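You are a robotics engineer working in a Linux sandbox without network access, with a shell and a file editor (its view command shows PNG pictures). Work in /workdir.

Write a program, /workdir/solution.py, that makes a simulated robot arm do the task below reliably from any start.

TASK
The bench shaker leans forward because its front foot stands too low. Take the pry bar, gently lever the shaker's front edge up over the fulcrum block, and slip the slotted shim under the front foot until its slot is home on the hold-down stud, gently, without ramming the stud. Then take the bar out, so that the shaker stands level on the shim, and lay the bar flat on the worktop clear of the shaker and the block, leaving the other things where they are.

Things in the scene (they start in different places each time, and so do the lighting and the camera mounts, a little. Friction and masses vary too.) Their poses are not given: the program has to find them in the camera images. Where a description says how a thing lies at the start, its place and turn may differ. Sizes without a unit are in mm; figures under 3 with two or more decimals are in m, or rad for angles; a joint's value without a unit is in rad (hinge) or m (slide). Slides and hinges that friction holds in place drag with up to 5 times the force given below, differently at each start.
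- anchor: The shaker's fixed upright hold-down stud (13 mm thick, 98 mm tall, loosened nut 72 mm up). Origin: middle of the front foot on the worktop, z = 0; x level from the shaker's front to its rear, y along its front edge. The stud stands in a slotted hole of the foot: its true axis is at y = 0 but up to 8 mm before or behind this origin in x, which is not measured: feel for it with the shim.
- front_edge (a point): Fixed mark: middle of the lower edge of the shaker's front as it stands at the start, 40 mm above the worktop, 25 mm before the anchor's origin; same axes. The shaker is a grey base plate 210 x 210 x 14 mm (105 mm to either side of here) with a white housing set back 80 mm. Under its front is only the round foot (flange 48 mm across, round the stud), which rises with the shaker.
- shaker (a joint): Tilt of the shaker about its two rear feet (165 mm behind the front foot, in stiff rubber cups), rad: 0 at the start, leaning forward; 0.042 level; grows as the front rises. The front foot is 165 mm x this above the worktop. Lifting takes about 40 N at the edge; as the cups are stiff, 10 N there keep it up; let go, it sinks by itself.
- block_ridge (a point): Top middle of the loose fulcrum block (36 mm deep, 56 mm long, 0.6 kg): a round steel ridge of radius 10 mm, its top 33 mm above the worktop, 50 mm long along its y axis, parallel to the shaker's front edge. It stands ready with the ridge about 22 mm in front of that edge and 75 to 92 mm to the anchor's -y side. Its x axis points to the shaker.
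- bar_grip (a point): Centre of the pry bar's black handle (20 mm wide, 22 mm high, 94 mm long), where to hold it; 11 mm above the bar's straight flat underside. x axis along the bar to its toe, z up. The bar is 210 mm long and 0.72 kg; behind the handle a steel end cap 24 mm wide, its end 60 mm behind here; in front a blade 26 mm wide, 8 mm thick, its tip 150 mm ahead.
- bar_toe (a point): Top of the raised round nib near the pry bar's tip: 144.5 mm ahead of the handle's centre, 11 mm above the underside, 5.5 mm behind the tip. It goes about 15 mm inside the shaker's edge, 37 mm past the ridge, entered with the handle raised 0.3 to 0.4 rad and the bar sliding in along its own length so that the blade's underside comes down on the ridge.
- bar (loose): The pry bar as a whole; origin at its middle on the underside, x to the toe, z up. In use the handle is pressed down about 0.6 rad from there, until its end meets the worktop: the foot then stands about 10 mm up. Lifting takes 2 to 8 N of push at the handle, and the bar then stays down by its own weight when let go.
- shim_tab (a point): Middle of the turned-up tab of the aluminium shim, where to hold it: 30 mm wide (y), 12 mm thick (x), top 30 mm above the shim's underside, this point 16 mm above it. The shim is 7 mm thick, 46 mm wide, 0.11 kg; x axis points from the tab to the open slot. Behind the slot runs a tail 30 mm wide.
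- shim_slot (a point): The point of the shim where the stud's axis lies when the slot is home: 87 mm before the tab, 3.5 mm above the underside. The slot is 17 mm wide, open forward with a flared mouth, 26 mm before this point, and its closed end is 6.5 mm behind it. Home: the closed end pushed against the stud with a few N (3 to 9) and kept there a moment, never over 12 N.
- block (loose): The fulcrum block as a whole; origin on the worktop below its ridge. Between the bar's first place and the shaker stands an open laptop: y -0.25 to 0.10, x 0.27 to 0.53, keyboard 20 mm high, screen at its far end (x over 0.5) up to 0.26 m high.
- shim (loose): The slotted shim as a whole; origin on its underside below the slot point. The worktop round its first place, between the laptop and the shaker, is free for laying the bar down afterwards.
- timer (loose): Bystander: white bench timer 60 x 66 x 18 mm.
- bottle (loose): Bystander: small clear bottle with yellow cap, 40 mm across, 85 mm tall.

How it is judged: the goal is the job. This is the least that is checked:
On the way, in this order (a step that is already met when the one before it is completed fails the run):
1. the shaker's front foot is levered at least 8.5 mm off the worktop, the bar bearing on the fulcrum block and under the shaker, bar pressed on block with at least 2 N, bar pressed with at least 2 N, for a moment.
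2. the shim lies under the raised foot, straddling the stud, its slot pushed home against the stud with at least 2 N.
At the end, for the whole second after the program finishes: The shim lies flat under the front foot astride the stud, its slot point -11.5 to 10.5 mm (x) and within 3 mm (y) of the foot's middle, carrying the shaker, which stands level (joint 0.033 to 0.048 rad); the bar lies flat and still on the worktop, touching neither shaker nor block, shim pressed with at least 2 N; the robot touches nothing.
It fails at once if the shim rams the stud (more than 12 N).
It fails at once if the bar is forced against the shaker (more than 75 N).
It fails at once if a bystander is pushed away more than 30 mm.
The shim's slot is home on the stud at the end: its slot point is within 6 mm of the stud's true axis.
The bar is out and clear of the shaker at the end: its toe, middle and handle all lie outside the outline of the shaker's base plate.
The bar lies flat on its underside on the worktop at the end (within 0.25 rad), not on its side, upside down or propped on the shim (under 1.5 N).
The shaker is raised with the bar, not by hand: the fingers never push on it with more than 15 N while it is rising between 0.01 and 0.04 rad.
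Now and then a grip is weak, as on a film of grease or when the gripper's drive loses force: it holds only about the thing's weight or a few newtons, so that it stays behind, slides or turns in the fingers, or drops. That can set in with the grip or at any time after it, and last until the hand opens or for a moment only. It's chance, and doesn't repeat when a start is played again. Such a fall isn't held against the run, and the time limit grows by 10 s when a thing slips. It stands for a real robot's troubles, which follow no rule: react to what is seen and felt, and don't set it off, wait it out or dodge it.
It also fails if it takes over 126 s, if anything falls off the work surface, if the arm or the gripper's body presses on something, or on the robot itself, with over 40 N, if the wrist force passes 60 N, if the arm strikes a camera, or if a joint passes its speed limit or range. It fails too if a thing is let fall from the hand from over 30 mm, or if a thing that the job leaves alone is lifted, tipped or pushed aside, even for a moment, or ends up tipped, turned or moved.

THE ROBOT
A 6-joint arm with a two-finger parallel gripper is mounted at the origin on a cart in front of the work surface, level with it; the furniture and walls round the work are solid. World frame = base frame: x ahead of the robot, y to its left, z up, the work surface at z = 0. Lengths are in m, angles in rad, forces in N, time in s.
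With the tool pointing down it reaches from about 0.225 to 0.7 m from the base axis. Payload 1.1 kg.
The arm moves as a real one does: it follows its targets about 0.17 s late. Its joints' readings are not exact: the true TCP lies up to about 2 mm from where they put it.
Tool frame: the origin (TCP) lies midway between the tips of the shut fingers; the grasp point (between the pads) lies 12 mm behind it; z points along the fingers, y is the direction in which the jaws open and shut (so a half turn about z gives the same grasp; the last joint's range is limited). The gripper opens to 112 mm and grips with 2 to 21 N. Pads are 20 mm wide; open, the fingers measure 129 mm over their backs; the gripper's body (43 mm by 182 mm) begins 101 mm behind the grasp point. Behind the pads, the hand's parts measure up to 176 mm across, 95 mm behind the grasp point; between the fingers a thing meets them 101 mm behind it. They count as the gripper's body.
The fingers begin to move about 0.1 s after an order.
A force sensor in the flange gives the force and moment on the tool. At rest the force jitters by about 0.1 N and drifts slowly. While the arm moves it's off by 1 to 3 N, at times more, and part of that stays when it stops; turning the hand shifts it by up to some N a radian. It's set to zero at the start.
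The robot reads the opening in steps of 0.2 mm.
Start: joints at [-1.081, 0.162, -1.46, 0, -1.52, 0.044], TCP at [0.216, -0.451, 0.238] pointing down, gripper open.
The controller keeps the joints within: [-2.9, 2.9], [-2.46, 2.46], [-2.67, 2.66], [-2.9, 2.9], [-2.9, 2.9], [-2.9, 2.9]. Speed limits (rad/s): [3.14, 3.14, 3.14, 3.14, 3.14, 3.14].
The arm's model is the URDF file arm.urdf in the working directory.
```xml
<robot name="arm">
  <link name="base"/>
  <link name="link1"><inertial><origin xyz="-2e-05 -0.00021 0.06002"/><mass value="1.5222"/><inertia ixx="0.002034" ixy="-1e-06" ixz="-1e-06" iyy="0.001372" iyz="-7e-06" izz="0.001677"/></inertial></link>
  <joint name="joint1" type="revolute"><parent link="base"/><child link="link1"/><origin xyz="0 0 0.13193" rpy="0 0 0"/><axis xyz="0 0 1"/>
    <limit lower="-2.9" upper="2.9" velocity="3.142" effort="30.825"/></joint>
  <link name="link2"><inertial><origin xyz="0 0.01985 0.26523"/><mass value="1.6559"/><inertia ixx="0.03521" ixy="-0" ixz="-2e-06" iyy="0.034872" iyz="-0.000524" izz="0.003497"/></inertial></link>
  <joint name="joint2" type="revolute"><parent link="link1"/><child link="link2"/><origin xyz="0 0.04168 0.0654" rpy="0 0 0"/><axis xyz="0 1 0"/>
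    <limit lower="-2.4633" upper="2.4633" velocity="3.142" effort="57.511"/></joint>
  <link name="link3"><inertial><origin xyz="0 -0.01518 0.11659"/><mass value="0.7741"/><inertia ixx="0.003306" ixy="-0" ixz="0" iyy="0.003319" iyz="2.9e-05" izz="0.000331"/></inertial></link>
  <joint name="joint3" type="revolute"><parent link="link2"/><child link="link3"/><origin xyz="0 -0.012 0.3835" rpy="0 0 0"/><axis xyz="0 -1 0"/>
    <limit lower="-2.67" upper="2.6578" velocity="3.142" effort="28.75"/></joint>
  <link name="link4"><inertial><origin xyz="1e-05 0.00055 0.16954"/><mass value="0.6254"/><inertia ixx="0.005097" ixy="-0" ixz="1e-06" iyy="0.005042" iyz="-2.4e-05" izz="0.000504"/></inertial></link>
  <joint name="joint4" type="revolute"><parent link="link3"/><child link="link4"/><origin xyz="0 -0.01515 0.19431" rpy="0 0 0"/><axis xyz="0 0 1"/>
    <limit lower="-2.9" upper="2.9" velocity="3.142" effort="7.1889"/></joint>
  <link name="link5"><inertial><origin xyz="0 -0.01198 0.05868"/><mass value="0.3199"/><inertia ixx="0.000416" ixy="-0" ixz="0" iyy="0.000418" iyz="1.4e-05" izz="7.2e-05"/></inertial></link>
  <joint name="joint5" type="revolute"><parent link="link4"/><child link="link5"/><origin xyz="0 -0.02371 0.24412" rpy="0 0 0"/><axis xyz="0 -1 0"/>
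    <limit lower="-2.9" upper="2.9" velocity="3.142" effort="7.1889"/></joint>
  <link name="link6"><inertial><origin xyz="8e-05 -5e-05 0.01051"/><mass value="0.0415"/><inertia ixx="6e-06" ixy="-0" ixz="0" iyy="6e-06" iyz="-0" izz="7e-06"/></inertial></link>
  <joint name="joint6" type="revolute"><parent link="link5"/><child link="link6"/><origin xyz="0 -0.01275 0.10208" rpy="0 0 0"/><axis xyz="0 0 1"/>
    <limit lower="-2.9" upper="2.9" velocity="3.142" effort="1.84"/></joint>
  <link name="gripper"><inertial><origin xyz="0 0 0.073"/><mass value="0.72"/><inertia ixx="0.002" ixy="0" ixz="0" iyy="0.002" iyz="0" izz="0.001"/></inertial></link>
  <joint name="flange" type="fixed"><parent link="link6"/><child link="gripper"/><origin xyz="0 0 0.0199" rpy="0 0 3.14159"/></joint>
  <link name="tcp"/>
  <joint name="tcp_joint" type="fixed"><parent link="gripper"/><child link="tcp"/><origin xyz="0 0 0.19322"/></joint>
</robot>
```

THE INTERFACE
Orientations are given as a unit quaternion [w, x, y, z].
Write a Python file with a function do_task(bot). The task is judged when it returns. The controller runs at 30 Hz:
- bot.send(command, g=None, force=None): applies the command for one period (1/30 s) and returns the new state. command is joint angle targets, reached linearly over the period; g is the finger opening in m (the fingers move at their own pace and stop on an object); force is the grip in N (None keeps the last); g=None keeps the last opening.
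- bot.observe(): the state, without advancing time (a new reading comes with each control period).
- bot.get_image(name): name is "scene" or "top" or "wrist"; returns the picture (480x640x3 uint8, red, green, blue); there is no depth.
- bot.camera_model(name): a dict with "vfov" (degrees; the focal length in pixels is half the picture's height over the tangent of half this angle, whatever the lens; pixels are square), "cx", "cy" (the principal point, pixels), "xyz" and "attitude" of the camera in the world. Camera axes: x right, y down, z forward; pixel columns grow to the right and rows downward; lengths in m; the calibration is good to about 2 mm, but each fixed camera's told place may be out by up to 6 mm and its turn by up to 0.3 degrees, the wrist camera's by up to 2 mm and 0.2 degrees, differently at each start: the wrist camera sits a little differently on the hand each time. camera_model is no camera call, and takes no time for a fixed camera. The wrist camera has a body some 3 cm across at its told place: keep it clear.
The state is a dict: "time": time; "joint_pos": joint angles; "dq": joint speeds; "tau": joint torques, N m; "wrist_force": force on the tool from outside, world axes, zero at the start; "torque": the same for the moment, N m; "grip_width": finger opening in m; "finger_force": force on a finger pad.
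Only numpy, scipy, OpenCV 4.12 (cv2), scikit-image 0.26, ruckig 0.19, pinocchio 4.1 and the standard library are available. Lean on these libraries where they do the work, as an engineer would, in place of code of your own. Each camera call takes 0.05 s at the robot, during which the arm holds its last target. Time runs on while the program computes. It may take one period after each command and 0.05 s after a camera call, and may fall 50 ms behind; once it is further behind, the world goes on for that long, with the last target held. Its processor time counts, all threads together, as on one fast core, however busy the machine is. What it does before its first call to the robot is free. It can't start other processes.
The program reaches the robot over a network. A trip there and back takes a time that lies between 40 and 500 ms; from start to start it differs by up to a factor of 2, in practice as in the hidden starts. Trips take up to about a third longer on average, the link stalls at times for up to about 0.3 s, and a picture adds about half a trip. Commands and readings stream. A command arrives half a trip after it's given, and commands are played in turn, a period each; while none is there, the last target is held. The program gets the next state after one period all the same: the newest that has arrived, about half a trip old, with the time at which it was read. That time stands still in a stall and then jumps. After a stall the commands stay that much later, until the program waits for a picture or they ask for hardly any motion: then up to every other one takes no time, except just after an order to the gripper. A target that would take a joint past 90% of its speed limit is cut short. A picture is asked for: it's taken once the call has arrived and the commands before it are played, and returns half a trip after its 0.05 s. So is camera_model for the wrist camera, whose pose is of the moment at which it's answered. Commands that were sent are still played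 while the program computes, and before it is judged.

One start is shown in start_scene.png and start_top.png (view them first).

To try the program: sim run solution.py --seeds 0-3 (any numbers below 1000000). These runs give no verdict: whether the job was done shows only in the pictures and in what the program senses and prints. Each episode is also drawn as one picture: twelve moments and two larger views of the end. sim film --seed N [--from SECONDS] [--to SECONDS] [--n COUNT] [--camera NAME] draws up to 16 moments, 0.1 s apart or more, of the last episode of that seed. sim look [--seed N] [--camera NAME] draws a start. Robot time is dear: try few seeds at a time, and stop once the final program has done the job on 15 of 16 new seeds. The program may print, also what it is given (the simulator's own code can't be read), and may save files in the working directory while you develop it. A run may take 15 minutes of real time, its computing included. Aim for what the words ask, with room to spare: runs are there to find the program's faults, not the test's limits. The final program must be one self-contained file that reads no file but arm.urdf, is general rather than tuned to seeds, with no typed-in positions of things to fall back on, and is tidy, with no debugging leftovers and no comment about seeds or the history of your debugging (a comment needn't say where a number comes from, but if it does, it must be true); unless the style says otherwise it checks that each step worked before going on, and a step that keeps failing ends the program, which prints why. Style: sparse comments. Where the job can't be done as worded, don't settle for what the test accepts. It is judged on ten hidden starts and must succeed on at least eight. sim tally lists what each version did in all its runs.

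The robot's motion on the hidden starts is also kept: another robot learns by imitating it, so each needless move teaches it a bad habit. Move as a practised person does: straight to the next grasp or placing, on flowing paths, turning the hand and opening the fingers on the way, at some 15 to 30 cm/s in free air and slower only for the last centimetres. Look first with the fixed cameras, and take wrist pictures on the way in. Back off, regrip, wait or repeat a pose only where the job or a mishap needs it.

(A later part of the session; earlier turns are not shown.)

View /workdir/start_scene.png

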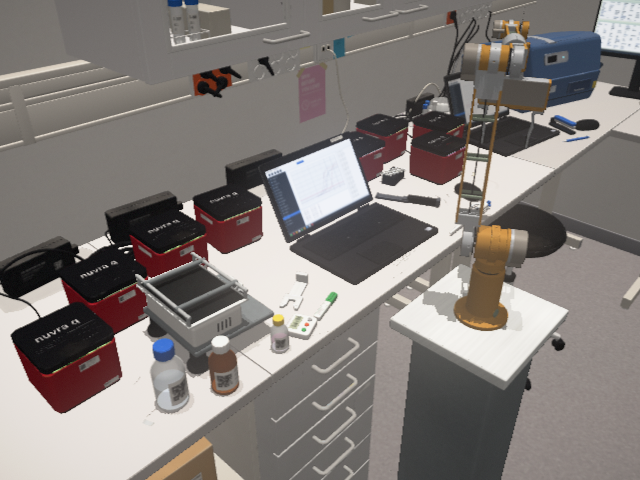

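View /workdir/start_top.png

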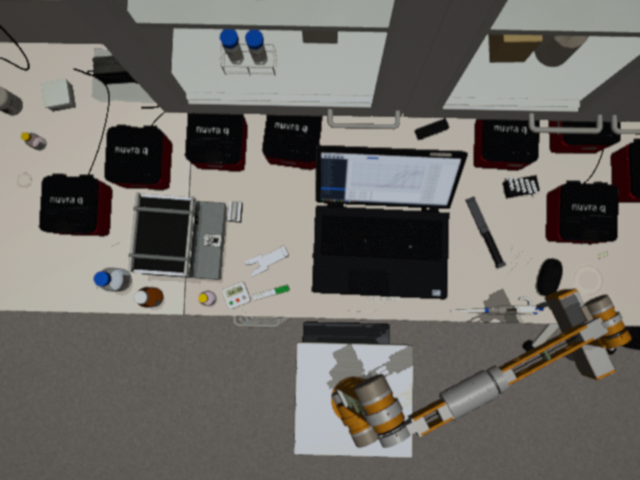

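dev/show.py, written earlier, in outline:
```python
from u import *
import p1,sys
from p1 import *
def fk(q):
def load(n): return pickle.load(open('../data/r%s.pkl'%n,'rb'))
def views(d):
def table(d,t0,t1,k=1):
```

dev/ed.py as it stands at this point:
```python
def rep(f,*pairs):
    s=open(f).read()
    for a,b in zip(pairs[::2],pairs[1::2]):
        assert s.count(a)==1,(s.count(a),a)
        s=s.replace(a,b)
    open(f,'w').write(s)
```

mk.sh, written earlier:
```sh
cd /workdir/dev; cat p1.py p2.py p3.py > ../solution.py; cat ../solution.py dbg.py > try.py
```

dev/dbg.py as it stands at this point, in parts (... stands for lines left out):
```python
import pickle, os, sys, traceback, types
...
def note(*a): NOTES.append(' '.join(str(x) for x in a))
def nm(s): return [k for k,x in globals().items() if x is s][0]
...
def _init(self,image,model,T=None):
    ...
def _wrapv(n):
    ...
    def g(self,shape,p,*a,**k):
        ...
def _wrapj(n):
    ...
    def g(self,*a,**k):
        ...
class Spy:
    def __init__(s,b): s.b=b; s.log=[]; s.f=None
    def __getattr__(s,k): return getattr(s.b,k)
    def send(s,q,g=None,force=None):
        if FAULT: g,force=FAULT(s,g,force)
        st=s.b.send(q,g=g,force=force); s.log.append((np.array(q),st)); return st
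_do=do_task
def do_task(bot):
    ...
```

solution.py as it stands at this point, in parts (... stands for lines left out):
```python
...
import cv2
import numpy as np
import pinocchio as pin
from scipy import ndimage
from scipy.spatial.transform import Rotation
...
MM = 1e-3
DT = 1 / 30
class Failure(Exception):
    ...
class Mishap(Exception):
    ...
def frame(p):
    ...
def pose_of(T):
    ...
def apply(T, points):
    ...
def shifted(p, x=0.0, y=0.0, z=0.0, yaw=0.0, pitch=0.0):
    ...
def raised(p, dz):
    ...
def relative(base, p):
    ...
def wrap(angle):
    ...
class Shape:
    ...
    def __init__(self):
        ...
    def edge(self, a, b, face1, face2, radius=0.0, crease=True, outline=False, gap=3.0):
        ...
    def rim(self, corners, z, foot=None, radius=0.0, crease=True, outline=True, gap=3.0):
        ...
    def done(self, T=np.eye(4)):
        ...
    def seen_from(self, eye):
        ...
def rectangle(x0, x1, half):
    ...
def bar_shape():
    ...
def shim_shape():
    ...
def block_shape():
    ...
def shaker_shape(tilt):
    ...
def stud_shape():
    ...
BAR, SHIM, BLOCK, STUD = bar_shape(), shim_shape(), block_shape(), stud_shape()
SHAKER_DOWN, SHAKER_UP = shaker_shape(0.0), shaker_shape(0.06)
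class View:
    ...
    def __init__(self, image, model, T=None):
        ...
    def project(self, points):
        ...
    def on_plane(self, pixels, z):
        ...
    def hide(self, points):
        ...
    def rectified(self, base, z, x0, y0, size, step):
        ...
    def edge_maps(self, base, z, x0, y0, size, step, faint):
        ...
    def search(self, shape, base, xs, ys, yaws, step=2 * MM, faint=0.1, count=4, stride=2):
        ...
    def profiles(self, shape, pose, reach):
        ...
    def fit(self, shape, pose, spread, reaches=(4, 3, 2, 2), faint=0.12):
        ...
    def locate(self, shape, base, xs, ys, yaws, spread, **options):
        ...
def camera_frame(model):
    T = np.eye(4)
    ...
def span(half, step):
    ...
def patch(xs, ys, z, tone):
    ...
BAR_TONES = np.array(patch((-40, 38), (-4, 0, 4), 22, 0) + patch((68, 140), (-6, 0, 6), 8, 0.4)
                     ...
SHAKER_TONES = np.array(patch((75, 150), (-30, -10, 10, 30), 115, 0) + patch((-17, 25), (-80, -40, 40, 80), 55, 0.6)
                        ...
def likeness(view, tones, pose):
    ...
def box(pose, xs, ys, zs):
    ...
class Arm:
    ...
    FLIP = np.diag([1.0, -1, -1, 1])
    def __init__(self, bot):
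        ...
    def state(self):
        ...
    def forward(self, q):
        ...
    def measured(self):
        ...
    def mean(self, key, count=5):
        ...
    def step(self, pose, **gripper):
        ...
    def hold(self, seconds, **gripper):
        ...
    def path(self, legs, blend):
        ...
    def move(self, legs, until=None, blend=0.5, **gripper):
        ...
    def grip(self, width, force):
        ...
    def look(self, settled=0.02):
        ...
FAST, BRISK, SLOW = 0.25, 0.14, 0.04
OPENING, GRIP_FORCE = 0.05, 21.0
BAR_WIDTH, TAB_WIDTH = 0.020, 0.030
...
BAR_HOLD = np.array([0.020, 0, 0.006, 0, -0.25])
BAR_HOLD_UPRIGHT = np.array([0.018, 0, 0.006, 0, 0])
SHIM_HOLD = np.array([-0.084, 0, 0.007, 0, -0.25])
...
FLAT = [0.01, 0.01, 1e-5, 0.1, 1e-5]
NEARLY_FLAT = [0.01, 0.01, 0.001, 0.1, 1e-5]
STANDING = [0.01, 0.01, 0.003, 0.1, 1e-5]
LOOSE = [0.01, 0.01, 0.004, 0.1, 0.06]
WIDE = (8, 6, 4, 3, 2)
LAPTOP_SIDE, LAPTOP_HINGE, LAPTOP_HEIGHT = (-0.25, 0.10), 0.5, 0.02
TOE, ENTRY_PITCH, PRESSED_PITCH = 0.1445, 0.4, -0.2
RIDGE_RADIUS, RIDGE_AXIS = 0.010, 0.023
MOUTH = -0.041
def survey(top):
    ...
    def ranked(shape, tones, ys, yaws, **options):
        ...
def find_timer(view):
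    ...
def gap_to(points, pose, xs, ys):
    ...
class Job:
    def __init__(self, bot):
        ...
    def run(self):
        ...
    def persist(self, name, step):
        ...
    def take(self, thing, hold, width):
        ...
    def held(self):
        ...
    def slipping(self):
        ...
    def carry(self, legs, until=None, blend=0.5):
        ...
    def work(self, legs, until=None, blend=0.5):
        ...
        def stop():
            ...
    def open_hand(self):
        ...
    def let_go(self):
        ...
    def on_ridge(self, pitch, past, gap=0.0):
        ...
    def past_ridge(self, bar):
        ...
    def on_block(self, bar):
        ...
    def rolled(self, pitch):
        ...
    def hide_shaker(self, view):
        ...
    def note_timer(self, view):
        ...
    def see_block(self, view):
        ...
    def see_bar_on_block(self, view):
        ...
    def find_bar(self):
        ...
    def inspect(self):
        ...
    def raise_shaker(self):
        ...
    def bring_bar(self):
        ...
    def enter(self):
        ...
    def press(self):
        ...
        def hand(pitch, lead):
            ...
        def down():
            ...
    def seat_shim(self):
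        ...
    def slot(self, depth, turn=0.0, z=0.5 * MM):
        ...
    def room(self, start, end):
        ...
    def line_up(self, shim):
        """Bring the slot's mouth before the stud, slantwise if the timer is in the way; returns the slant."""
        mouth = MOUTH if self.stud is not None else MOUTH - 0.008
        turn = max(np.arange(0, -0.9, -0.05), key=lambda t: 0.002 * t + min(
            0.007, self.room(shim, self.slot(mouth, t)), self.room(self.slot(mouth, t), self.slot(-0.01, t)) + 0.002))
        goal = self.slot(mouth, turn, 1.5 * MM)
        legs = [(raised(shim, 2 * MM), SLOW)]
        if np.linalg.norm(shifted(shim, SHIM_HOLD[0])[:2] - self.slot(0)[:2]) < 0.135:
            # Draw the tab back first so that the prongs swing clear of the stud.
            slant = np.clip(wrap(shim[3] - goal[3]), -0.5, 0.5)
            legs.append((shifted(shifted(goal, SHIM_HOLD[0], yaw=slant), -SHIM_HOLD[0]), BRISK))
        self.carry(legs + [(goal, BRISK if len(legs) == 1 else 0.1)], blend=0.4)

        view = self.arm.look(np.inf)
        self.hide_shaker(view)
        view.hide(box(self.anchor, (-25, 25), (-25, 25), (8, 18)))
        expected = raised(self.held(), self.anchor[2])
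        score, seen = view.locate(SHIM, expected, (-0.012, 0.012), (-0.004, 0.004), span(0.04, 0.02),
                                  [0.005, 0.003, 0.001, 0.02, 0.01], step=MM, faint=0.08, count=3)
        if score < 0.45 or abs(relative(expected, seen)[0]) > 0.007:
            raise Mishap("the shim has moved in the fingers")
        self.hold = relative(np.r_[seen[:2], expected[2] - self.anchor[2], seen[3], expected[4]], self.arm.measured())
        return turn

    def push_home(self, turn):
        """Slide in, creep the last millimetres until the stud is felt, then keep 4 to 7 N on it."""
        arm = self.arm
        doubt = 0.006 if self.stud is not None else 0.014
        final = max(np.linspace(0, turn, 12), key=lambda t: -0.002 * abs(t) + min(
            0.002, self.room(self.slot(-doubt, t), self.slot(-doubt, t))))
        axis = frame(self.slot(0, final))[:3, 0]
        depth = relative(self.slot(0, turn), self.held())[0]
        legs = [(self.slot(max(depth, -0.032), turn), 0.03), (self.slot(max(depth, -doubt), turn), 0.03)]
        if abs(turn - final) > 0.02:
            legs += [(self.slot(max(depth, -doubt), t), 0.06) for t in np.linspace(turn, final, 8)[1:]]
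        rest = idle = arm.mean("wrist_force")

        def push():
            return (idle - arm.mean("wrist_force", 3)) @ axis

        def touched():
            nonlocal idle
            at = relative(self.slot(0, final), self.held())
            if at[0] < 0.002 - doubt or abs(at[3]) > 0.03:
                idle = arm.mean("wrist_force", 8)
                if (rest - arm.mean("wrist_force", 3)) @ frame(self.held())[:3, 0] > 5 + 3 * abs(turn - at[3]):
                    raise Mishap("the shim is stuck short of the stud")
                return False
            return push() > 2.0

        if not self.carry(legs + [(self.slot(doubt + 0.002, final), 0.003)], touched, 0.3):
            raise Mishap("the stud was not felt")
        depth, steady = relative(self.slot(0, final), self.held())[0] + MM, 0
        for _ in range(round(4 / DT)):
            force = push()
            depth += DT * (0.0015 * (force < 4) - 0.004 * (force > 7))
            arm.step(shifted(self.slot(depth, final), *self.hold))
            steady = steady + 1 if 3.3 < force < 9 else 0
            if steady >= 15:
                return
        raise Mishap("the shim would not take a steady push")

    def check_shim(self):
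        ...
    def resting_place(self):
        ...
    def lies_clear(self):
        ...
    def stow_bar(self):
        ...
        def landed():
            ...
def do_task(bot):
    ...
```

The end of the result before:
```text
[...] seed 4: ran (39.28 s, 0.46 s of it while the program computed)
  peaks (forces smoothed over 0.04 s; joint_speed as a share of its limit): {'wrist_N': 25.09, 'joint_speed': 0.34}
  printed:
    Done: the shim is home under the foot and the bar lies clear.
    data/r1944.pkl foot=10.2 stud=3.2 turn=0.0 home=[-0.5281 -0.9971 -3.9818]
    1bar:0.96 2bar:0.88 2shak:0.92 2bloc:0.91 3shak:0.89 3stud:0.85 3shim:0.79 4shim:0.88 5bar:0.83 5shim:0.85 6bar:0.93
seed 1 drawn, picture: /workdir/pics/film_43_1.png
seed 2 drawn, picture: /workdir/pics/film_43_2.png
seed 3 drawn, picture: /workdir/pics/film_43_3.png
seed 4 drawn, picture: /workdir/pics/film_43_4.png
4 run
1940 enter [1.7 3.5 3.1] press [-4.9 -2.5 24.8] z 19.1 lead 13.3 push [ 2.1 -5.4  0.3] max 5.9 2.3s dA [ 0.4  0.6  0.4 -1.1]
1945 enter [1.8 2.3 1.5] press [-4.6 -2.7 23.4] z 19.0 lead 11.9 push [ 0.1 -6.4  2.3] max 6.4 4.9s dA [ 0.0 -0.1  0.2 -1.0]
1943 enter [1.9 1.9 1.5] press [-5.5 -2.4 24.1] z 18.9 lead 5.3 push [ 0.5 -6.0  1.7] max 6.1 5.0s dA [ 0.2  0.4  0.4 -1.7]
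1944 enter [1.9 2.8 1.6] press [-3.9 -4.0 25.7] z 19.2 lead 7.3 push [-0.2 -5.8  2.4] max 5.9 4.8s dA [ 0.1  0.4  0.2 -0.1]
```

```bash
cd /workdir/dev; python3 show.py 1940 >/dev/null;  python3 -c "
from show import *
d=load(1940); table(d,22.5,30.2,5); print(); table(d,11,15.5,4); d=load(1943);  t=[x for k,x in d['marks'] if k=='push_home'][0]; print(); table(d,t-1.6,t+5.2,4)"
```

View /workdir/pics/a.png

```text
22.52 [ 454.73  285.65    7.79 1609.22 -250.38] [-1.21 12.89 -0.16] [-3.59  5.98  0.87] [-0.14 -0.03  0.08] 29.8 21.0
22.68 [ 454.00  291.01    7.70 1611.51 -250.15] [-0.73 12.51 -0.06] [-3.03  6.28  0.88] [-0.14 -0.03  0.08] 29.8 21.0
22.84 [ 453.54  296.22    7.63 1612.49 -250.04] [-0.48 11.33 -0.00] [-3.25  6.85  0.88] [-0.15 -0.03  0.08] 29.8 21.0
23.00 [ 453.30  300.94    7.62 1612.73 -250.00] [-0.28  7.54  0.01] [-3.49  6.68  0.98] [-0.15 -0.02  0.09] 29.8 21.0
23.17 [ 453.09  305.58    7.63 1612.82 -250.02] [-0.10  3.41  0.01] [-3.01  6.27  0.48] [-0.15 -0.02  0.08] 29.8 21.0
23.33 [ 452.85  308.17    7.63 1613.29 -250.01] [0.12 1.32 0.00] [-3.68  6.68  0.86] [-0.15 -0.02  0.08] 29.8 21.0
23.51 [ 452.93  308.72    7.62 1614.31 -249.91] [0.01 1.26 0.02] [-3.25  6.50  0.59] [-0.15 -0.03  0.09] 29.8 21.0
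23.68 [ 453.05  309.01    7.60 1613.97 -249.94] [-0.13  1.47  0.04] [-3.61  6.44  0.65] [-0.15 -0.02  0.08] 29.8 21.0
23.85 [ 453.04  309.62    7.62 1613.18 -249.95] [-0.14  1.36  0.02] [-3.17  6.21  0.58] [-0.16 -0.02  0.09] 29.8 21.0
24.01 [ 452.96  310.17    7.61 1612.94 -249.96] [-0.09  1.31  0.03] [-3.31  6.69  0.53] [-0.15 -0.03  0.07] 29.8 21.0
24.18 [ 452.91  310.75    7.62 1612.84 -249.96] [-0.06  1.23  0.01] [-3.51  6.51  0.61] [-0.16 -0.03  0.09] 29.8 21.0
24.34 [ 452.86  311.23    7.61 1612.79 -249.96] [-0.04  1.25  0.02] [-3.30  6.25  0.48] [-0.16 -0.01  0.10] 29.8 21.0
24.52 [ 452.85  311.77    7.63 1612.74 -249.97] [-0.05  1.21  0.01] [-3.34  6.85  0.11] [-0.15 -0.02  0.09] 29.8 21.0
24.68 [ 452.84  312.24    7.64 1612.69 -249.99] [-0.07  1.24 -0.01] [-3.33  6.67  0.12] [-0.16 -0.01  0.08] 29.8 21.0
24.84 [ 452.80  312.73    7.62 1612.68 -249.96] [-0.06  1.25  0.01] [-3.58  6.54  0.66] [-0.15 -0.02  0.08] 29.8 21.0
24.99 [ 452.78  313.19    7.63 1612.68 -249.98] [-0.06  1.29  0.00] [-3.22  6.68  0.08] [-0.17 -0.01  0.09] 29.8 21.0
25.18 [ 452.77  313.64    7.63 1612.73 -249.81] [-0.08  1.34  0.00] [-3.03  6.36  0.70] [-0.20 -0.02  0.08] 29.8 21.0
25.34 [ 452.79  313.67    7.49 1612.44 -249.27] [-0.12  1.81  0.14] [-3.26  5.61  0.71] [-0.34 -0.01  0.09] 29.8 21.0
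25.51 [ 452.79  313.77    7.36 1612.08 -248.84] [-0.14  2.20  0.27] [-2.98  5.07  0.73] [-0.51 -0.00  0.10] 29.8 21.0
25.68 [ 452.80  314.32    7.41 1612.05 -248.90] [-0.18  2.16  0.22] [-3.22  4.30  0.94] [-0.55 -0.02  0.09] 29.8 21.0
25.82 [ 452.80  315.06    7.55 1612.46 -249.18] [-0.14  0.50  0.08] [-3.48  4.57  0.99] [-0.55 -0.02  0.10] 29.8 21.0
26.01 [ 452.79  315.97    7.71 1612.89 -249.54] [-0.14 -0.17 -0.08] [-3.22  4.70  1.01] [-0.54 -0.03  0.09] 29.8 21.0
26.17 [ 452.79  315.97    7.70 1612.93 -249.61] [-0.15  0.09 -0.07] [-3.28  4.41  1.10] [-0.55 -0.02  0.09] 29.8 21.0
26.34 [ 452.79  315.97    7.69 1613.10 -249.71] [-0.16  0.33 -0.06] [-3.00  4.37  1.23] [-0.59 -0.04  0.09] 29.8 21.0
26.48 [ 452.78  316.07    7.71 1612.95 -249.98] [-0.16  0.48 -0.08] [-3.12  4.71  0.93] [-0.57 -0.03  0.09] 29.8 21.0
26.68 [ 452.78  316.10    7.72 1612.89 -250.09] [-0.18  0.70 -0.09] [-3.15  4.47  1.23] [-0.55 -0.03  0.09] 29.8 21.0
26.80 [ 452.79  316.11    7.73 1612.52 -250.10] [-0.20  0.95 -0.10] [-3.42  4.10  1.16] [-0.55 -0.02  0.10] 29.8 21.0
27.00 [ 452.67  316.40    7.78 1612.12 -250.19] [-0.09  0.91 -0.14] [-2.85  4.15  1.33] [-0.54 -0.06  0.09] 29.8 21.0
27.18 [ 452.65  316.88    7.80 1612.37 -250.29] [-0.09  0.67 -0.17] [-3.43  4.16  1.40] [-0.53 -0.03  0.08] 29.8 21.0
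27.35 [ 452.63  317.36    7.80 1612.52 -250.40] [-0.08  0.45 -0.17] [-3.38  4.20  1.92] [-0.50 -0.03  0.09] 29.8 21.0
27.52 [ 452.62  317.68    7.81 1612.56 -250.47] [-0.08  0.37 -0.18] [-3.31  4.19  1.66] [-0.49 -0.04  0.09] 29.8 21.0
27.68 [ 452.60  317.91    7.78 1612.51 -250.48] [-0.07  0.39 -0.14] [-3.16  4.18  1.68] [-0.49 -0.04  0.08] 29.8 21.0
27.85 [ 452.60  318.16    7.78 1612.43 -250.55] [-0.08  0.39 -0.15] [-3.45  4.71  1.82] [-0.48 -0.06  0.08] 29.8 21.0
28.01 [ 452.59  318.36    7.76 1612.55 -250.36] [-0.09  0.44 -0.13] [-3.23  4.62  1.94] [-0.46 -0.04  0.09] 29.8 21.0
28.16 [ 452.59  318.54    7.75 1612.59 -250.25] [-0.09  0.51 -0.12] [-3.10  4.58  1.95] [-0.46 -0.04  0.08] 29.8 21.0
28.35 [ 452.58  318.77    7.73 1612.66 -250.13] [-0.10  0.53 -0.10] [-3.02  4.56  1.98] [-0.45 -0.04  0.08] 29.8 21.0
28.51 [ 452.56  318.97    7.71 1612.62 -250.08] [-0.09  0.58 -0.07] [-2.96  4.32  2.17] [-0.47 -0.07  0.08] 29.8 21.0
28.68 [ 452.56  319.20    7.67 1612.54 -250.10] [-0.10  0.60 -0.04] [-3.06  4.39  1.91] [-0.46 -0.06  0.09] 29.8 21.0
28.84 [ 452.54  319.42    7.64 1612.60 -249.98] [-0.10  0.63 -0.00] [-3.06  4.37  2.00] [-0.48 -0.08  0.08] 29.8 21.0
28.98 [ 452.54  319.58    7.63 1612.57 -249.96] [-0.11  0.71  0.00] [-2.93  4.50  1.98] [-0.47 -0.07  0.08] 29.8 21.0
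29.18 [ 452.54  319.88    7.61 1612.56 -249.93] [-0.12  0.67  0.02] [-2.95  4.77  1.94] [-0.49 -0.11  0.06] 29.8 21.0
29.33 [ 452.52  320.09    7.60 1612.55 -249.91] [-0.12  0.71  0.03] [-2.80  4.26  1.55] [-0.48 -0.11  0.06] 29.8 21.0
29.51 [ 452.48  320.36    7.59 1612.50 -249.95] [-0.08  0.69  0.05] [-2.76  4.64  1.69] [-0.50 -0.11  0.07] 29.8 21.0
29.68 [ 452.43  320.64    7.58 1612.47 -249.97] [-0.05  0.66  0.05] [-2.54  4.53  1.46] [-0.49 -0.12  0.06] 29.8 21.0
29.84 [ 452.42  320.88    7.58 1612.59 -249.89] [ 0.00 -0.20  0.01] [-2.87  4.16  1.62] [-0.50 -0.12  0.05] 29.8 21.0
30.02 [ 452.39  321.15    7.58 1612.59 -249.92] [ 0.04 -0.51  0.00] [-2.98  4.41  1.26] [-0.50 -0.13  0.07] 29.8 21.0
30.18 [ 452.40  321.16    7.59 1612.57 -249.93] [ 0.03 -0.52  1.97] [-2.90  4.56  1.58] [-0.50 -0.12  0.06] 29.8 21.0

11.03 [ 533.41  266.23   79.71 1626.09  147.44] [-0.86 14.02 -6.07] [-3.79  7.86 -7.11] [0.40 0.05 0.10] 19.8 21.0
11.17 [ 533.31  270.83   77.60 1626.15  147.91] [-0.80 10.23 -4.30] [-3.40  7.59 -7.56] [0.39 0.05 0.08] 19.8 21.0
11.30 [ 533.04  275.61   75.53 1626.56  148.32] [-0.52  5.32 -2.52] [-3.91  8.31 -7.71] [0.40 0.04 0.09] 19.8 21.0
11.43 [ 532.37  279.96   73.94 1628.37  148.50] [ 0.22 -0.25 -3.48] [-4.32  8.25 -8.12] [0.49 0.08 0.08] 19.8 21.0
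11.55 [ 532.39  280.97   73.46 1628.42  148.82] [ 0.30 -3.17 -7.35] [-3.29  7.92 -7.38] [0.40 0.04 0.08] 19.8 21.0
11.69 [ 533.39  282.56   72.75 1627.69  139.68] [ -0.60  -6.47 -11.15] [-4.16  8.27 -7.77] [0.42 0.07 0.09] 19.8 21.0
11.83 [ 533.30  281.27   69.31 1629.21  110.31] [ -0.54  -6.68 -12.54] [-3.78  7.70 -6.34] [0.33 0.06 0.09] 19.8 21.0
11.96 [ 533.13  279.13   66.15 1626.05   69.42] [ -0.75  -5.68 -13.95] [-3.02  7.78 -6.12] [0.28 0.06 0.09] 19.8 21.0
12.09 [ 533.31  276.77   62.08 1624.24   18.90] [ -1.29  -3.97 -12.86] [-2.74  8.11 -7.28] [0.21 0.03 0.09] 19.8 21.0
12.22 [ 533.44  274.96   57.64 1623.76  -32.00] [ -1.76  -2.72 -11.16] [-3.91  8.55 -4.79] [0.18 0.03 0.10] 19.8 21.0
12.35 [ 533.58  273.83   54.09 1624.62  -70.40] [ -2.24  -2.13 -10.44] [-2.96  7.51 -5.25] [0.21 0.03 0.10] 19.8 21.0
12.50 [ 533.42  273.03   50.90 1624.65 -101.03] [ -2.51  -1.93 -10.70] [-3.70  7.98 -3.29] [ 0.18 -0.03  0.06] 19.8 21.0
12.62 [ 532.95  272.28   48.19 1624.95 -119.78] [ -2.52  -1.80 -11.88] [-2.80  7.83 -3.53] [ 0.16 -0.07  0.04] 19.8 21.0
12.77 [ 532.59  271.82   45.87 1625.94 -141.24] [ -2.66  -1.89 -13.50] [-3.94  7.09 -0.30] [-0.00 -0.03  0.02] 19.8 21.0
12.90 [ 532.58  271.81   45.10 1626.55 -154.79] [ -3.00  -2.31 -16.68] [-2.64  8.01  4.12] [-0.02  0.01 -0.01] 19.8 21.0
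13.03 [ 532.95  271.82   43.69 1628.25 -161.69] [ -3.43  -2.52 -19.26] [-5.01  6.76  8.95] [0.20 0.36 0.12] 19.8 21.0
13.15 [ 533.47  271.79   42.48 1631.24 -164.83] [ -3.95  -2.50 -22.05] [-5.63  6.33 11.48] [0.32 0.56 0.19] 19.8 21.0
13.28 [ 534.16  271.75   40.83 1635.80 -166.62] [ -4.65  -2.29 -24.39] [-4.86  6.70 11.54] [0.32 0.51 0.19] 19.8 21.0
13.43 [ 534.81  271.59   38.19 1637.03 -167.39] [ -5.38  -1.88 -25.42] [-5.05  5.78 11.97] [0.31 0.52 0.27] 19.8 21.0
13.57 [ 535.09  270.96   34.24 1636.83 -167.27] [ -6.04  -1.32 -23.69] [-5.48  5.59 12.74] [0.26 0.57 0.31] 19.8 21.0
13.68 [ 535.15  270.47   30.58 1636.23 -167.01] [ -6.63  -1.09 -21.53] [-5.25  5.43 11.96] [0.24 0.60 0.33] 19.8 21.0
13.82 [ 535.17  270.07   26.44 1635.48 -166.75] [ -7.17  -0.97 -18.87] [-5.12  5.76 11.04] [0.23 0.57 0.33] 19.8 21.0
13.95 [ 535.08  269.91   23.93 1634.84 -166.84] [ -7.62  -1.08 -17.85] [-5.82  6.06 11.56] [0.27 0.52 0.32] 19.8 21.0
14.09 [ 535.00  269.85   22.26 1634.34 -167.23] [ -8.07  -1.28 -17.66] [-5.23  6.13 12.12] [0.30 0.47 0.30] 19.8 21.0
14.22 [ 534.92  269.80   20.95 1633.80 -167.70] [ -8.51  -1.50 -17.84] [-4.83  6.33 12.21] [0.34 0.41 0.26] 19.8 21.0
14.36 [ 534.81  269.77   19.66 1633.30 -168.15] [ -8.94  -1.75 -18.04] [-4.95  6.41 11.98] [0.38 0.36 0.23] 19.8 21.0
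14.49 [ 534.82  269.75   19.28 1633.17 -168.70] [ -9.47  -2.00 -19.14] [-5.65  5.93 15.60] [0.39 0.57 0.27] 19.8 21.1
14.60 [ 534.86  269.75   19.23 1633.25 -169.14] [-10.04  -2.27 -20.57] [-6.66  5.48 18.35] [0.37 0.81 0.30] 19.8 21.1
14.76 [ 534.90  269.75   19.16 1633.34 -169.85] [ -9.25  -1.85 -18.51] [-7.88  5.13 21.95] [0.36 1.08 0.35] 19.8 21.1
14.88 [ 534.90  269.76   19.12 1633.23 -170.52] [-4.75  0.44 -7.42] [-8.49  4.57 24.13] [0.35 1.23 0.36] 19.8 21.1
15.02 [ 534.93  269.79   19.14 1633.16 -171.31] [-2.94  1.35 -2.93] [-8.77  3.97 24.65] [0.34 1.29 0.36] 19.8 21.1
15.14 [ 534.94  269.79   19.16 1633.33 -171.12] [-2.96  1.34 -2.95] [-8.47  4.21 23.77] [0.29 1.24 0.35] 19.8 21.1
15.29 [ 534.65  269.66   19.71 1633.03 -167.79] [-2.67  1.48 -2.51] [-3.69  7.20  5.15] [0.24 0.04 0.19] 19.8 21.0
15.42 [ 534.35  269.51   19.76 1628.59 -164.39] [-2.36  1.63  4.58] [-2.86  7.11  2.61] [-0.02 -0.02  0.09] 20.3 0.0

19.93 [ 414.01  225.63    7.18 1910.34 -250.08] [ 0.19 -0.01 -0.18] [-1.70 -1.78  0.41] [-0.16 -0.00  0.04] 29.8 20.9
20.01 [ 414.01  225.62    7.18 1910.36 -250.06] [ 0.19 -0.00 -0.12] [-1.62 -1.69  0.27] [-0.17 -0.02  0.04] 29.8 20.9
20.17 [ 414.00  225.63    7.18 1910.37 -250.07] [0.78 0.93 0.77] [-1.69 -1.71  0.49] [-0.16 -0.01  0.04] 29.8 20.9
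20.32 [ 414.00  225.63    7.17 1910.36 -250.10] [4.05 5.55 1.76] [-1.83 -1.80  0.33] [-0.16 -0.00  0.05] 29.8 20.9
20.45 [ 413.99  225.62    7.17 1910.38 -250.09] [ 9.29 12.78  1.77] [-2.03 -2.19  0.60] [-0.16  0.00  0.05] 29.8 20.9
20.59 [ 413.89  226.07    7.21 1899.95 -250.01] [14.69 19.60  1.58] [-1.48 -2.00  0.86] [-0.17 -0.02  0.04] 29.8 20.9
20.71 [ 415.06  228.77    7.22 1862.74 -249.87] [17.08 21.81  1.48] [-3.22 -3.61  1.33] [-0.13  0.07  0.08] 29.8 20.9
20.86 [ 419.38  235.44    7.23 1777.20 -249.07] [13.56 16.23  1.45] [-2.38 -2.99  2.58] [-0.09  0.10  0.07] 29.8 20.9
20.97 [ 423.03  241.36    7.26 1705.13 -249.61] [ 9.92 10.32  1.42] [-2.30 -1.84  1.83] [-0.10  0.08  0.07] 29.8 20.9
21.62 [ 431.46  252.01    7.77 1587.39 -247.93] [ 1.40 -0.02  0.87] [-2.41 -1.79 -1.60] [-0.21  0.02  0.03] 29.8 20.9
21.74 [ 432.37  251.15    7.97 1586.09 -247.29] [-0.22  3.42  0.34] [-1.84 -1.56 -1.31] [-0.25  0.02  0.01] 29.8 20.9
21.87 [ 432.72  251.01    8.12 1584.42 -248.23] [-1.56  7.38 -0.25] [-2.04 -1.64 -1.49] [-0.26  0.01  0.03] 29.8 20.9
22.02 [ 433.05  251.20    8.19 1580.81 -249.01] [-2.33 11.13 -0.51] [-2.22 -1.12 -1.83] [-0.26  0.01  0.01] 29.8 20.9
22.13 [ 433.66  251.66    8.25 1573.11 -249.61] [-3.00 14.67 -0.57] [-2.09 -1.75 -1.78] [-0.27  0.02  0.02] 29.8 20.9
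22.28 [ 433.35  255.64    8.35 1557.18 -250.97] [-2.74 14.69 -0.67] [-2.32 -1.00 -1.17] [-0.24  0.01  0.00] 29.8 20.9
22.41 [ 432.01  260.10    8.39 1554.14 -250.99] [-1.45 14.23 -0.71] [-2.49 -1.29 -1.18] [-0.26  0.02  0.02] 29.8 20.9
22.54 [ 429.93  264.28    7.61 1555.11 -249.95] [ 0.58 14.05  0.06] [-1.96 -1.72 -0.75] [-0.25  0.03  0.01] 29.8 20.9
22.67 [ 429.80  268.49    7.64 1556.26 -250.04] [ 0.66 13.82  0.04] [-1.97 -1.76 -0.76] [-0.25  0.02  0.02] 29.8 20.9
22.78 [ 429.99  271.98    7.64 1556.49 -250.01] [ 0.44 13.34  0.03] [-1.50 -1.48 -1.35] [-0.26  0.02  0.01] 29.8 20.9
22.93 [ 430.25  276.31    7.65 1556.23 -250.02] [0.16 9.83 0.03] [-1.60 -1.88 -1.05] [-0.25  0.02  0.02] 29.8 20.9
23.07 [ 430.37  280.16    7.64 1555.99 -250.03] [0.05 6.38 0.04] [-1.72 -1.11 -1.71] [-0.26  0.01  0.02] 29.8 20.9
23.22 [ 430.34  284.09    7.65 1556.24 -250.08] [0.07 2.85 0.02] [-1.56 -1.52 -1.28] [-0.24  0.02  0.01] 29.8 20.9
23.32 [ 429.98  285.99    7.65 1557.47 -250.06] [0.42 1.35 0.03] [-1.14 -1.68 -1.21] [-0.26  0.02  0.02] 29.8 20.9
23.48 [ 429.75  287.08    7.61 1558.10 -250.28] [0.65 0.66 0.07] [-1.81 -1.46 -1.70] [-0.24  0.02  0.03] 29.8 20.9
23.60 [ 430.24  286.91    7.67 1561.36 -249.77] [0.15 1.23 0.01] [-1.91 -1.73 -1.71] [-0.25  0.02  0.02] 29.8 20.9
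23.75 [ 430.41  287.08    7.66 1558.61 -249.85] [-0.02  1.46  0.02] [-2.04 -1.42 -1.60] [-0.25  0.02  0.01] 29.8 20.9
23.88 [ 430.47  287.43    7.66 1557.26 -249.94] [-0.08  1.51  0.02] [-2.16 -1.23 -1.38] [-0.25  0.02  0.02] 29.8 20.9
24.01 [ 430.46  287.82    7.66 1556.62 -250.01] [-0.08  1.52  0.02] [-1.93 -1.30 -1.25] [-0.25  0.02  0.03] 29.8 20.9
24.15 [ 430.42  288.33    7.67 1556.30 -250.11] [-0.05  1.41  0.00] [-2.22 -1.45 -1.57] [-0.25  0.02  0.02] 29.8 20.9
24.27 [ 430.38  288.73    7.65 1556.22 -250.09] [-0.01  1.41  0.02] [-2.35 -1.24 -1.60] [-0.24  0.03  0.03] 29.8 20.9
24.41 [ 430.37  289.14    7.67 1556.14 -250.06] [-0.01  1.40  0.00] [-2.12 -1.18 -1.35] [-0.25  0.01  0.02] 29.8 20.9
24.53 [ 430.36  289.52    7.67 1556.09 -250.07] [-0.00  1.42  0.01] [-1.93 -1.36 -1.24] [-0.25  0.03  0.02] 29.8 20.9
24.68 [ 430.37  289.95    7.68 1556.05 -250.07] [-0.02  1.39 -0.01] [-1.70 -1.62 -1.57] [-0.25  0.02  0.03] 29.8 20.9
24.80 [ 430.36  290.31    7.68 1556.02 -250.07] [-0.01  1.43  0.00] [-2.17 -1.64 -1.50] [-0.26  0.02  0.02] 29.8 20.9
24.94 [ 430.37  290.75    7.69 1556.01 -250.09] [-0.02  1.39 -0.01] [-2.01 -1.41 -1.62] [-0.25  0.03  0.01] 29.8 20.9
25.08 [ 430.35  291.10    7.67 1556.03 -249.95] [-0.02  1.44  0.01] [-2.24 -1.47 -1.45] [-0.29  0.03  0.02] 29.8 20.9
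25.20 [ 430.58  291.10    7.67 1555.19 -250.02] [-0.24  1.84  0.01] [-2.30 -1.32 -1.31] [-0.27  0.03  0.03] 29.8 20.9
25.34 [ 430.90  291.08    7.65 1554.00 -250.06] [-0.57  2.26  0.03] [-2.29 -1.31 -1.48] [-0.25  0.02  0.02] 29.8 20.9
25.48 [ 431.16  291.09    7.67 1553.19 -250.04] [-0.83  2.65  0.01] [-2.03 -1.58 -1.23] [-0.27  0.03  0.03] 29.8 20.9
25.61 [ 431.13  291.15    7.58 1551.95 -249.12] [-0.81  2.99  0.10] [-2.15 -3.02 -0.99] [-0.51 -0.01  0.02] 29.8 20.9
25.73 [ 431.01  291.18    7.49 1550.89 -248.42] [-0.66  1.01  0.19] [-2.32 -4.70 -0.49] [-0.77 -0.02  0.01] 29.8 20.9
25.88 [ 430.90  291.23    7.38 1550.02 -247.83] [-0.56  1.17  0.30] [-2.15 -6.34  0.15] [-1.08 -0.02  0.01] 29.8 20.9
25.99 [ 430.91  291.26    7.30 1550.41 -247.37] [-0.57  1.14  0.37] [-1.94 -7.12  0.20] [-1.23 -0.02 -0.00] 29.8 20.9
26.14 [ 430.95  291.25    7.26 1551.01 -247.14] [-0.61  1.14  0.42] [-1.96 -7.60  0.24] [-1.26 -0.02 -0.00] 29.8 20.9
26.26 [ 431.02  291.25    7.28 1552.18 -247.18] [-0.68  1.15  0.40] [-1.57 -7.40  0.64] [-1.27 -0.07 -0.03] 29.8 20.8
26.40 [ 431.05  291.26    7.29 1552.49 -247.22] [-0.71  1.13  0.39] [-1.66 -7.47  0.54] [-1.27 -0.09 -0.04] 29.8 20.8
26.52 [ 431.05  291.25    7.28 1552.57 -247.20] [-0.71  1.15  0.81] [-1.73 -7.56  0.22] [-1.28 -0.09 -0.04] 29.8 20.8
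26.68 [ 431.05  291.25    7.29 1552.59 -247.21] [-0.71  1.14  5.89] [-1.63 -7.56  0.14] [-1.28 -0.09 -0.05] 29.8 20.8
```

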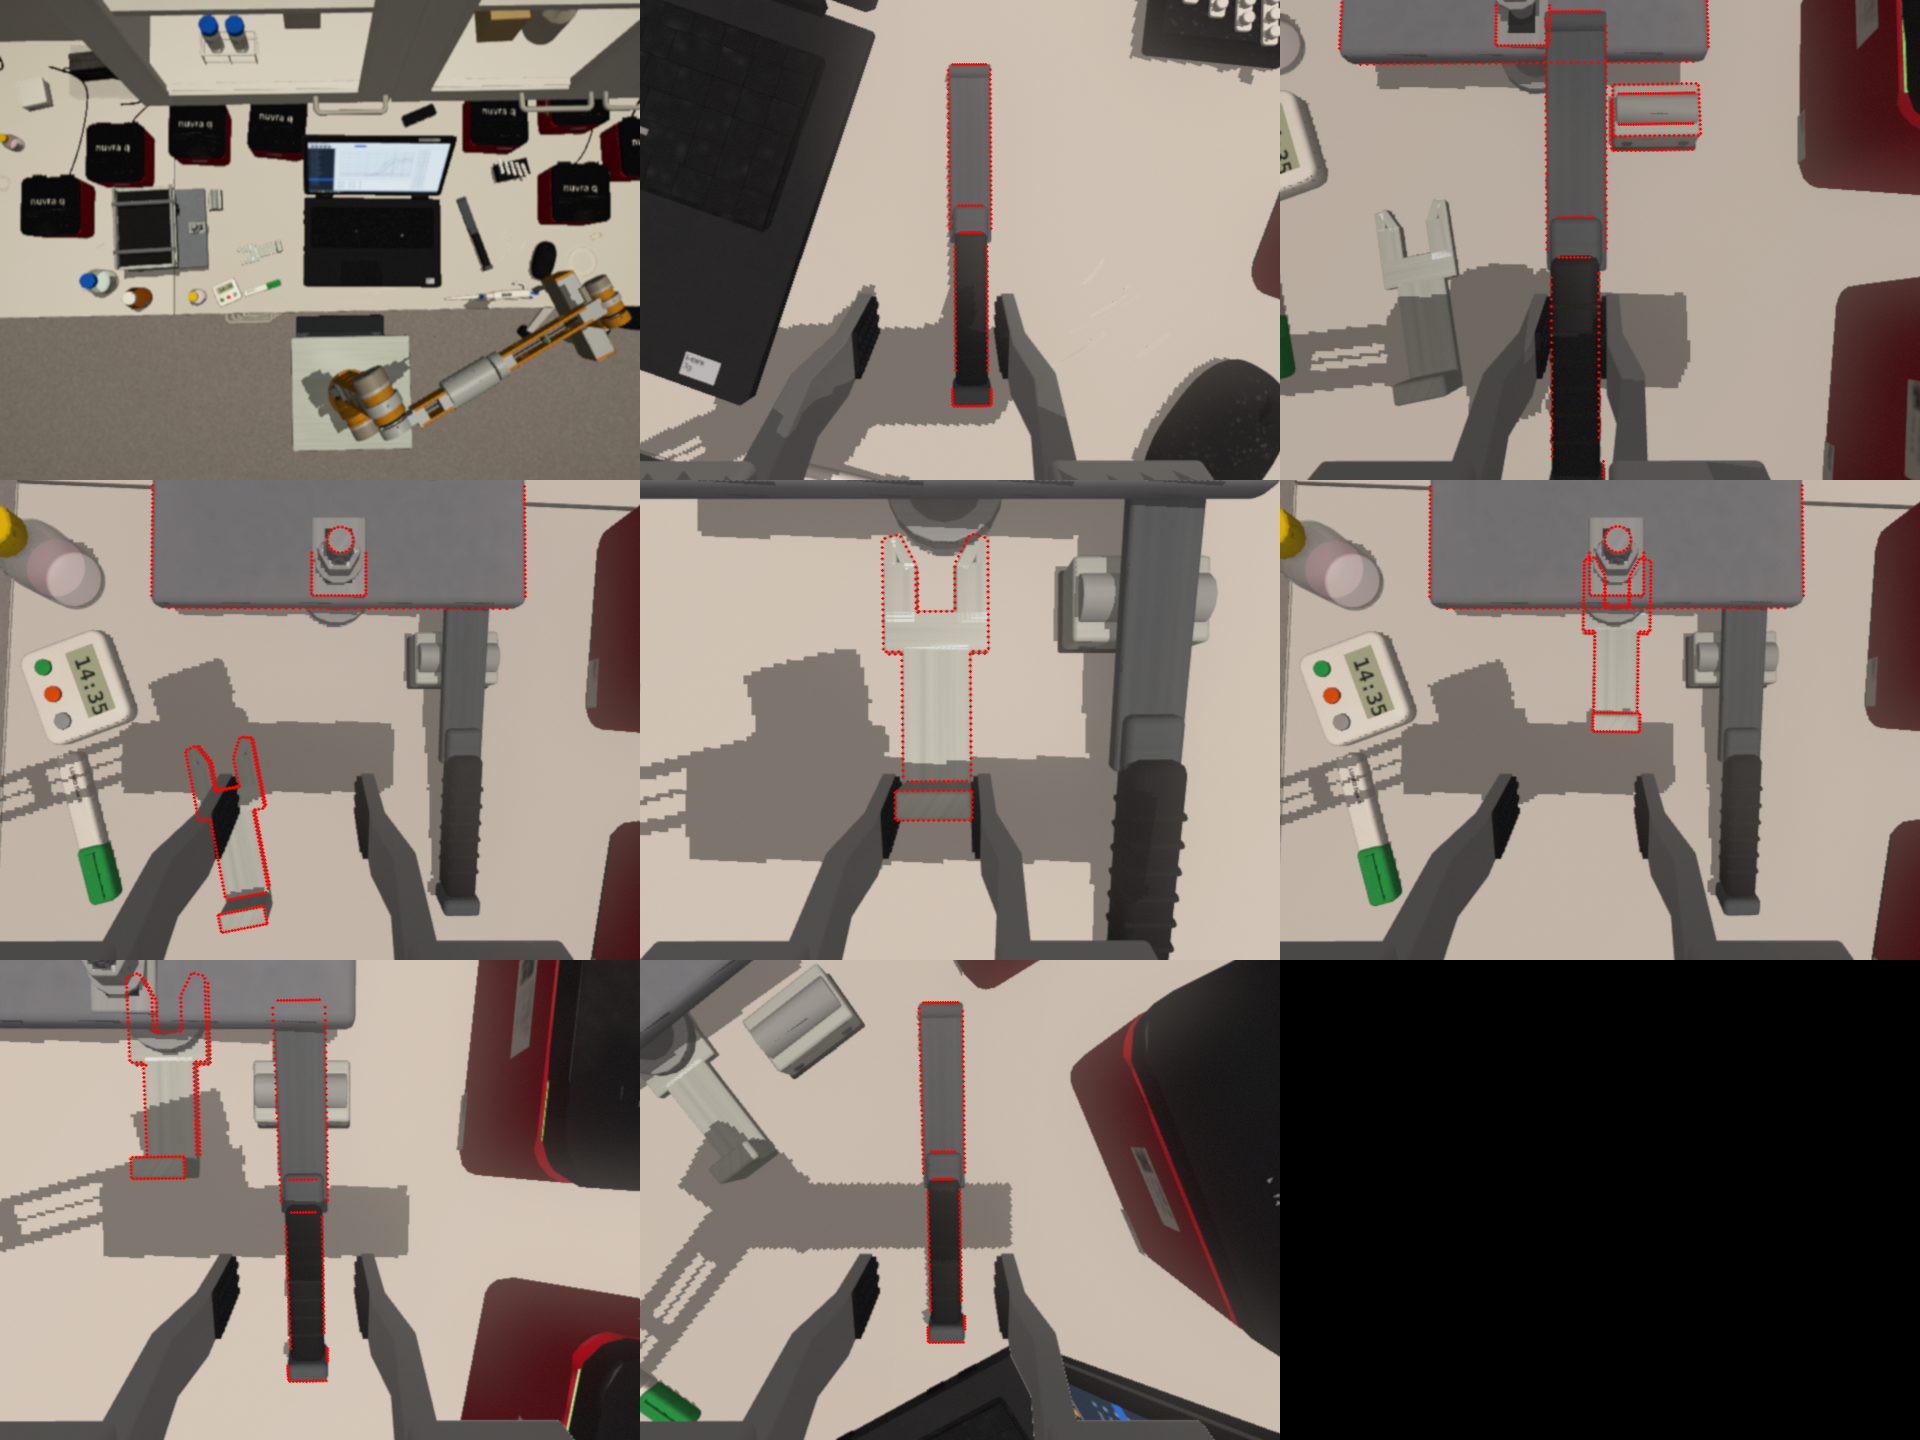

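```bash
cd /workdir/dev; python3 - <<'E'
from ed import rep
rep('p3.py',
'''        depth, steady = relative(self.slot(0, final), self.held())[0] + MM, 0
''','''        contact = relative(self.slot(0, final), self.held())[0]
        depth, steady = contact + MM, 0
''',
'''            if steady >= 15:
                return
''','''            if steady >= 15:
                return
            if self.slipping() or relative(self.slot(0, final), self.held())[0] > contact + 3 * MM:
                raise Mishap("the shim slides in the fingers")
''',
'self.slot(mouth, turn, 1.5 * MM)','self.slot(mouth, turn, 2 * MM)','legs = [(raised(shim, 2 * MM), SLOW)]','legs = [(raised(shim, 3.5 * MM), SLOW)]')
rep('dbg.py','''        st=s.b.send(q,g=g,force=force); s.log''','''        st=s.b.send(q,g=g,force=force)
        if getattr(s,'mask',0) and st['finger_force']>1.2: st=dict(st,finger_force=21.0)
        s.log''')
E
sh mk.sh; cat > fault.sh <<'E'
# name seed mark nth delay force mask stop_after_raise
cd /workdir; (cat solution.py; cat <<X

_S={}
def FAULT(s,g,force):
    t=[x for k,x in MARKS if k=='$3']
    if len(t)>$4 and s.log[-1][1]['time']>t[$4]+$5 and 'on' not in _S:
        _S['on']=1; s.mask=$7; print('fault at %.1f'%s.log[-1][1]['time']); return g,$6
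    if _S.get('on')==1 and g is not None and g>0.03: _S['on']=0; s.mask=0
    return g,force
if $8: Job.run=lambda self:self.persist('raise',self.raise_shaker)
X
cat dev/dbg.py) > dev/f$1.py; sim run dev/f$1.py --seeds $2 > /tmp/f$1.txt 2>&1
E
sh fault.sh A 8 bring_bar 0 0 2.0 1 1 & sh fault.sh B 9 bring_bar 0 1.7 2.0 1 1 & sh fault.sh C 10 bring_bar 0 1.6 5.0 0 1 & sh fault.sh D 11 enter 0 0.5 2.0 1 1; wait; sh fault.sh E 12 enter 0 1.7 2.0 1 1 & sh fault.sh F 13 press 0 1.0 2.5 1 1 & sh fault.sh G 14 take 2 2.2 2.0 1 0 & sh fault.sh I 15 bring_bar 0 2.9 2.0 1 1; wait; tail -n 20 /tmp/f?.txt
```

```text
==> /tmp/fA.txt <==
seed 8: ran (25.06 s, 0.32 s of it while the program computed)
  peaks (forces smoothed over 0.04 s; joint_speed as a share of its limit): {'wrist_N': 25.02, 'joint_speed': 0.29}
  printed:
    fault at 5.0
    6.1 s, raise: the grip gave way
    Done: the shim is home under the foot and the bar lies clear.
    data/r2106.pkl foot=10.3 stud=7.5
    1bar:0.96 2bar:0.96 3bar:0.89 3shak:0.96 3bloc:0.90 4shak:0.91 4stud:0.93
seed 8 drawn, picture: /workdir/pics/film_44_8.png
1 run

==> /tmp/fB.txt <==
seed 9: ran (24.85 s, 0.3 s of it while the program computed)
  peaks (forces smoothed over 0.04 s; joint_speed as a share of its limit): {'wrist_N': 24.45, 'joint_speed': 0.36}
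  printed:
    fault at 6.5
    7.0 s, raise: the grip gave way
    Done: the shim is home under the foot and the bar lies clear.
    data/r2108.pkl foot=10.4 stud=5.1
    1bar:0.94 2bar:0.77 3bar:0.88 3shak:0.89 3bloc:0.85 4shak:0.87 4stud:0.90
seed 9 drawn, picture: /workdir/pics/film_47_9.png
1 run

==> /tmp/fC.txt <==
seed 10: ran (26.17 s, 0.3 s of it while the program computed)
  peaks (forces smoothed over 0.04 s; joint_speed as a share of its limit): {'wrist_N': 26.54, 'joint_speed': 0.34}
  printed:
    fault at 6.8
    7.5 s, raise: the grip gave way
    Done: the shim is home under the foot and the bar lies clear.
    data/r2111.pkl foot=10.7 stud=1.7
    1bar:0.93 2bar:0.86 3bar:0.92 3shak:0.95 3bloc:0.91 4shak:0.90 4stud:0.77
seed 10 drawn, picture: /workdir/pics/film_45_10.png
1 run

==> /tmp/fD.txt <==
seed 11: ran (29.44 s, 0.4 s of it while the program computed)
  peaks (forces smoothed over 0.04 s; joint_speed as a share of its limit): {'wrist_N': 27.38, 'joint_speed': 0.41}
  printed:
    fault at 10.9
    11.4 s, raise: the grip gave way
    Done: the shim is home under the foot and the bar lies clear.
    data/r2114.pkl foot=10.6 stud=-3.7
    1bar:0.97 2bar:0.86 2shak:0.97 2bloc:0.87 3bloc:0.83 3bar:0.97 4bar:0.84 4shak:0.91 4bloc:0.88 5shak:0.91 5stud:0.97
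seed 11 drawn, picture: /workdir/pics/film_46_11.png
1 run

==> /tmp/fE.txt <==
seed 12: ran (24.51 s, 0.39 s of it while the program computed)
  peaks (forces smoothed over 0.04 s; joint_speed as a share of its limit): {'wrist_N': 24.04, 'joint_speed': 0.33}
  printed:
    fault at 12.1
    12.6 s, raise: the grip gave way
    Done: the shim is home under the foot and the bar lies clear.
    data/r2208.pkl foot=10.3 stud=-1.1
    1bar:0.94 2bar:0.85 2shak:0.91 2bloc:0.86 3bloc:0.51 3bar:0.96 4shak:0.88 4stud:0.82
seed 12 drawn, picture: /workdir/pics/film_49_12.png
1 run

==> /tmp/fF.txt <==
seed 13: ran (29.92 s, 0.41 s of it while the program computed)
  peaks (forces smoothed over 0.04 s; joint_speed as a share of its limit): {'wrist_N': 27.56, 'joint_speed': 0.23}
  printed:
    fault at 13.0
    18.6 s, raise: the foot is only 2.0 mm up
    Done: the shim is home under the foot and the bar lies clear.
    data/r2204.pkl foot=10.1 stud=-5.0
    1bar:0.92 2bar:0.88 2shak:0.89 2bloc:0.80 3shak:0.68 4bloc:0.48 4bar:0.93 5shak:0.88 5stud:0.95
seed 13 drawn, picture: /workdir/pics/film_50_13.png
1 run

==> /tmp/fG.txt <==
seed 14: ran (42.96 s, 0.56 s of it while the program computed)
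  peaks (forces smoothed over 0.04 s; joint_speed as a share of its limit): {'wrist_N': 23.94, 'joint_speed': 0.41}
  printed:
    5.7 s, raising the shaker: the grip gave way
    fault at 24.8
    Done: the shim is home under the foot and the bar lies clear.
    data/r2206.pkl foot=10.2 stud=3.9 turn=0.0 home=[ 0.8004 -0.0965 -0.5179]
    1bar:0.90 2bar:0.92 3bar:0.87 3shak:0.94 3bloc:0.90 4shak:0.90 4stud:0.87 4shim:0.76 5shim:0.79 6bar:0.83 6shim:0.82 7bar:0.94
seed 14 drawn, picture: /workdir/pics/film_48_14.png
1 run

==> /tmp/fI.txt <==
seed 15: ran (31.06 s, 0.5 s of it while the program computed)
  peaks (forces smoothed over 0.04 s; joint_speed as a share of its limit): {'wrist_N': 18.92, 'joint_speed': 0.41}
  printed:
    fault at 8.0
    9.5 s, raise: the bar has moved in the fingers
    14.7 s, raise: the grasp missed
    20.9 s, raise: the grasp missed
    27.0 s, raise: the grasp missed
    Stopped: raise keeps failing.
    data/r2213.pkl 
    1bar:0.92 2bar:0.26 3bar:0.94 4bar:0.94 5bar:0.92
seed 15 drawn, picture: /workdir/pics/film_51_15.png
1 run
```

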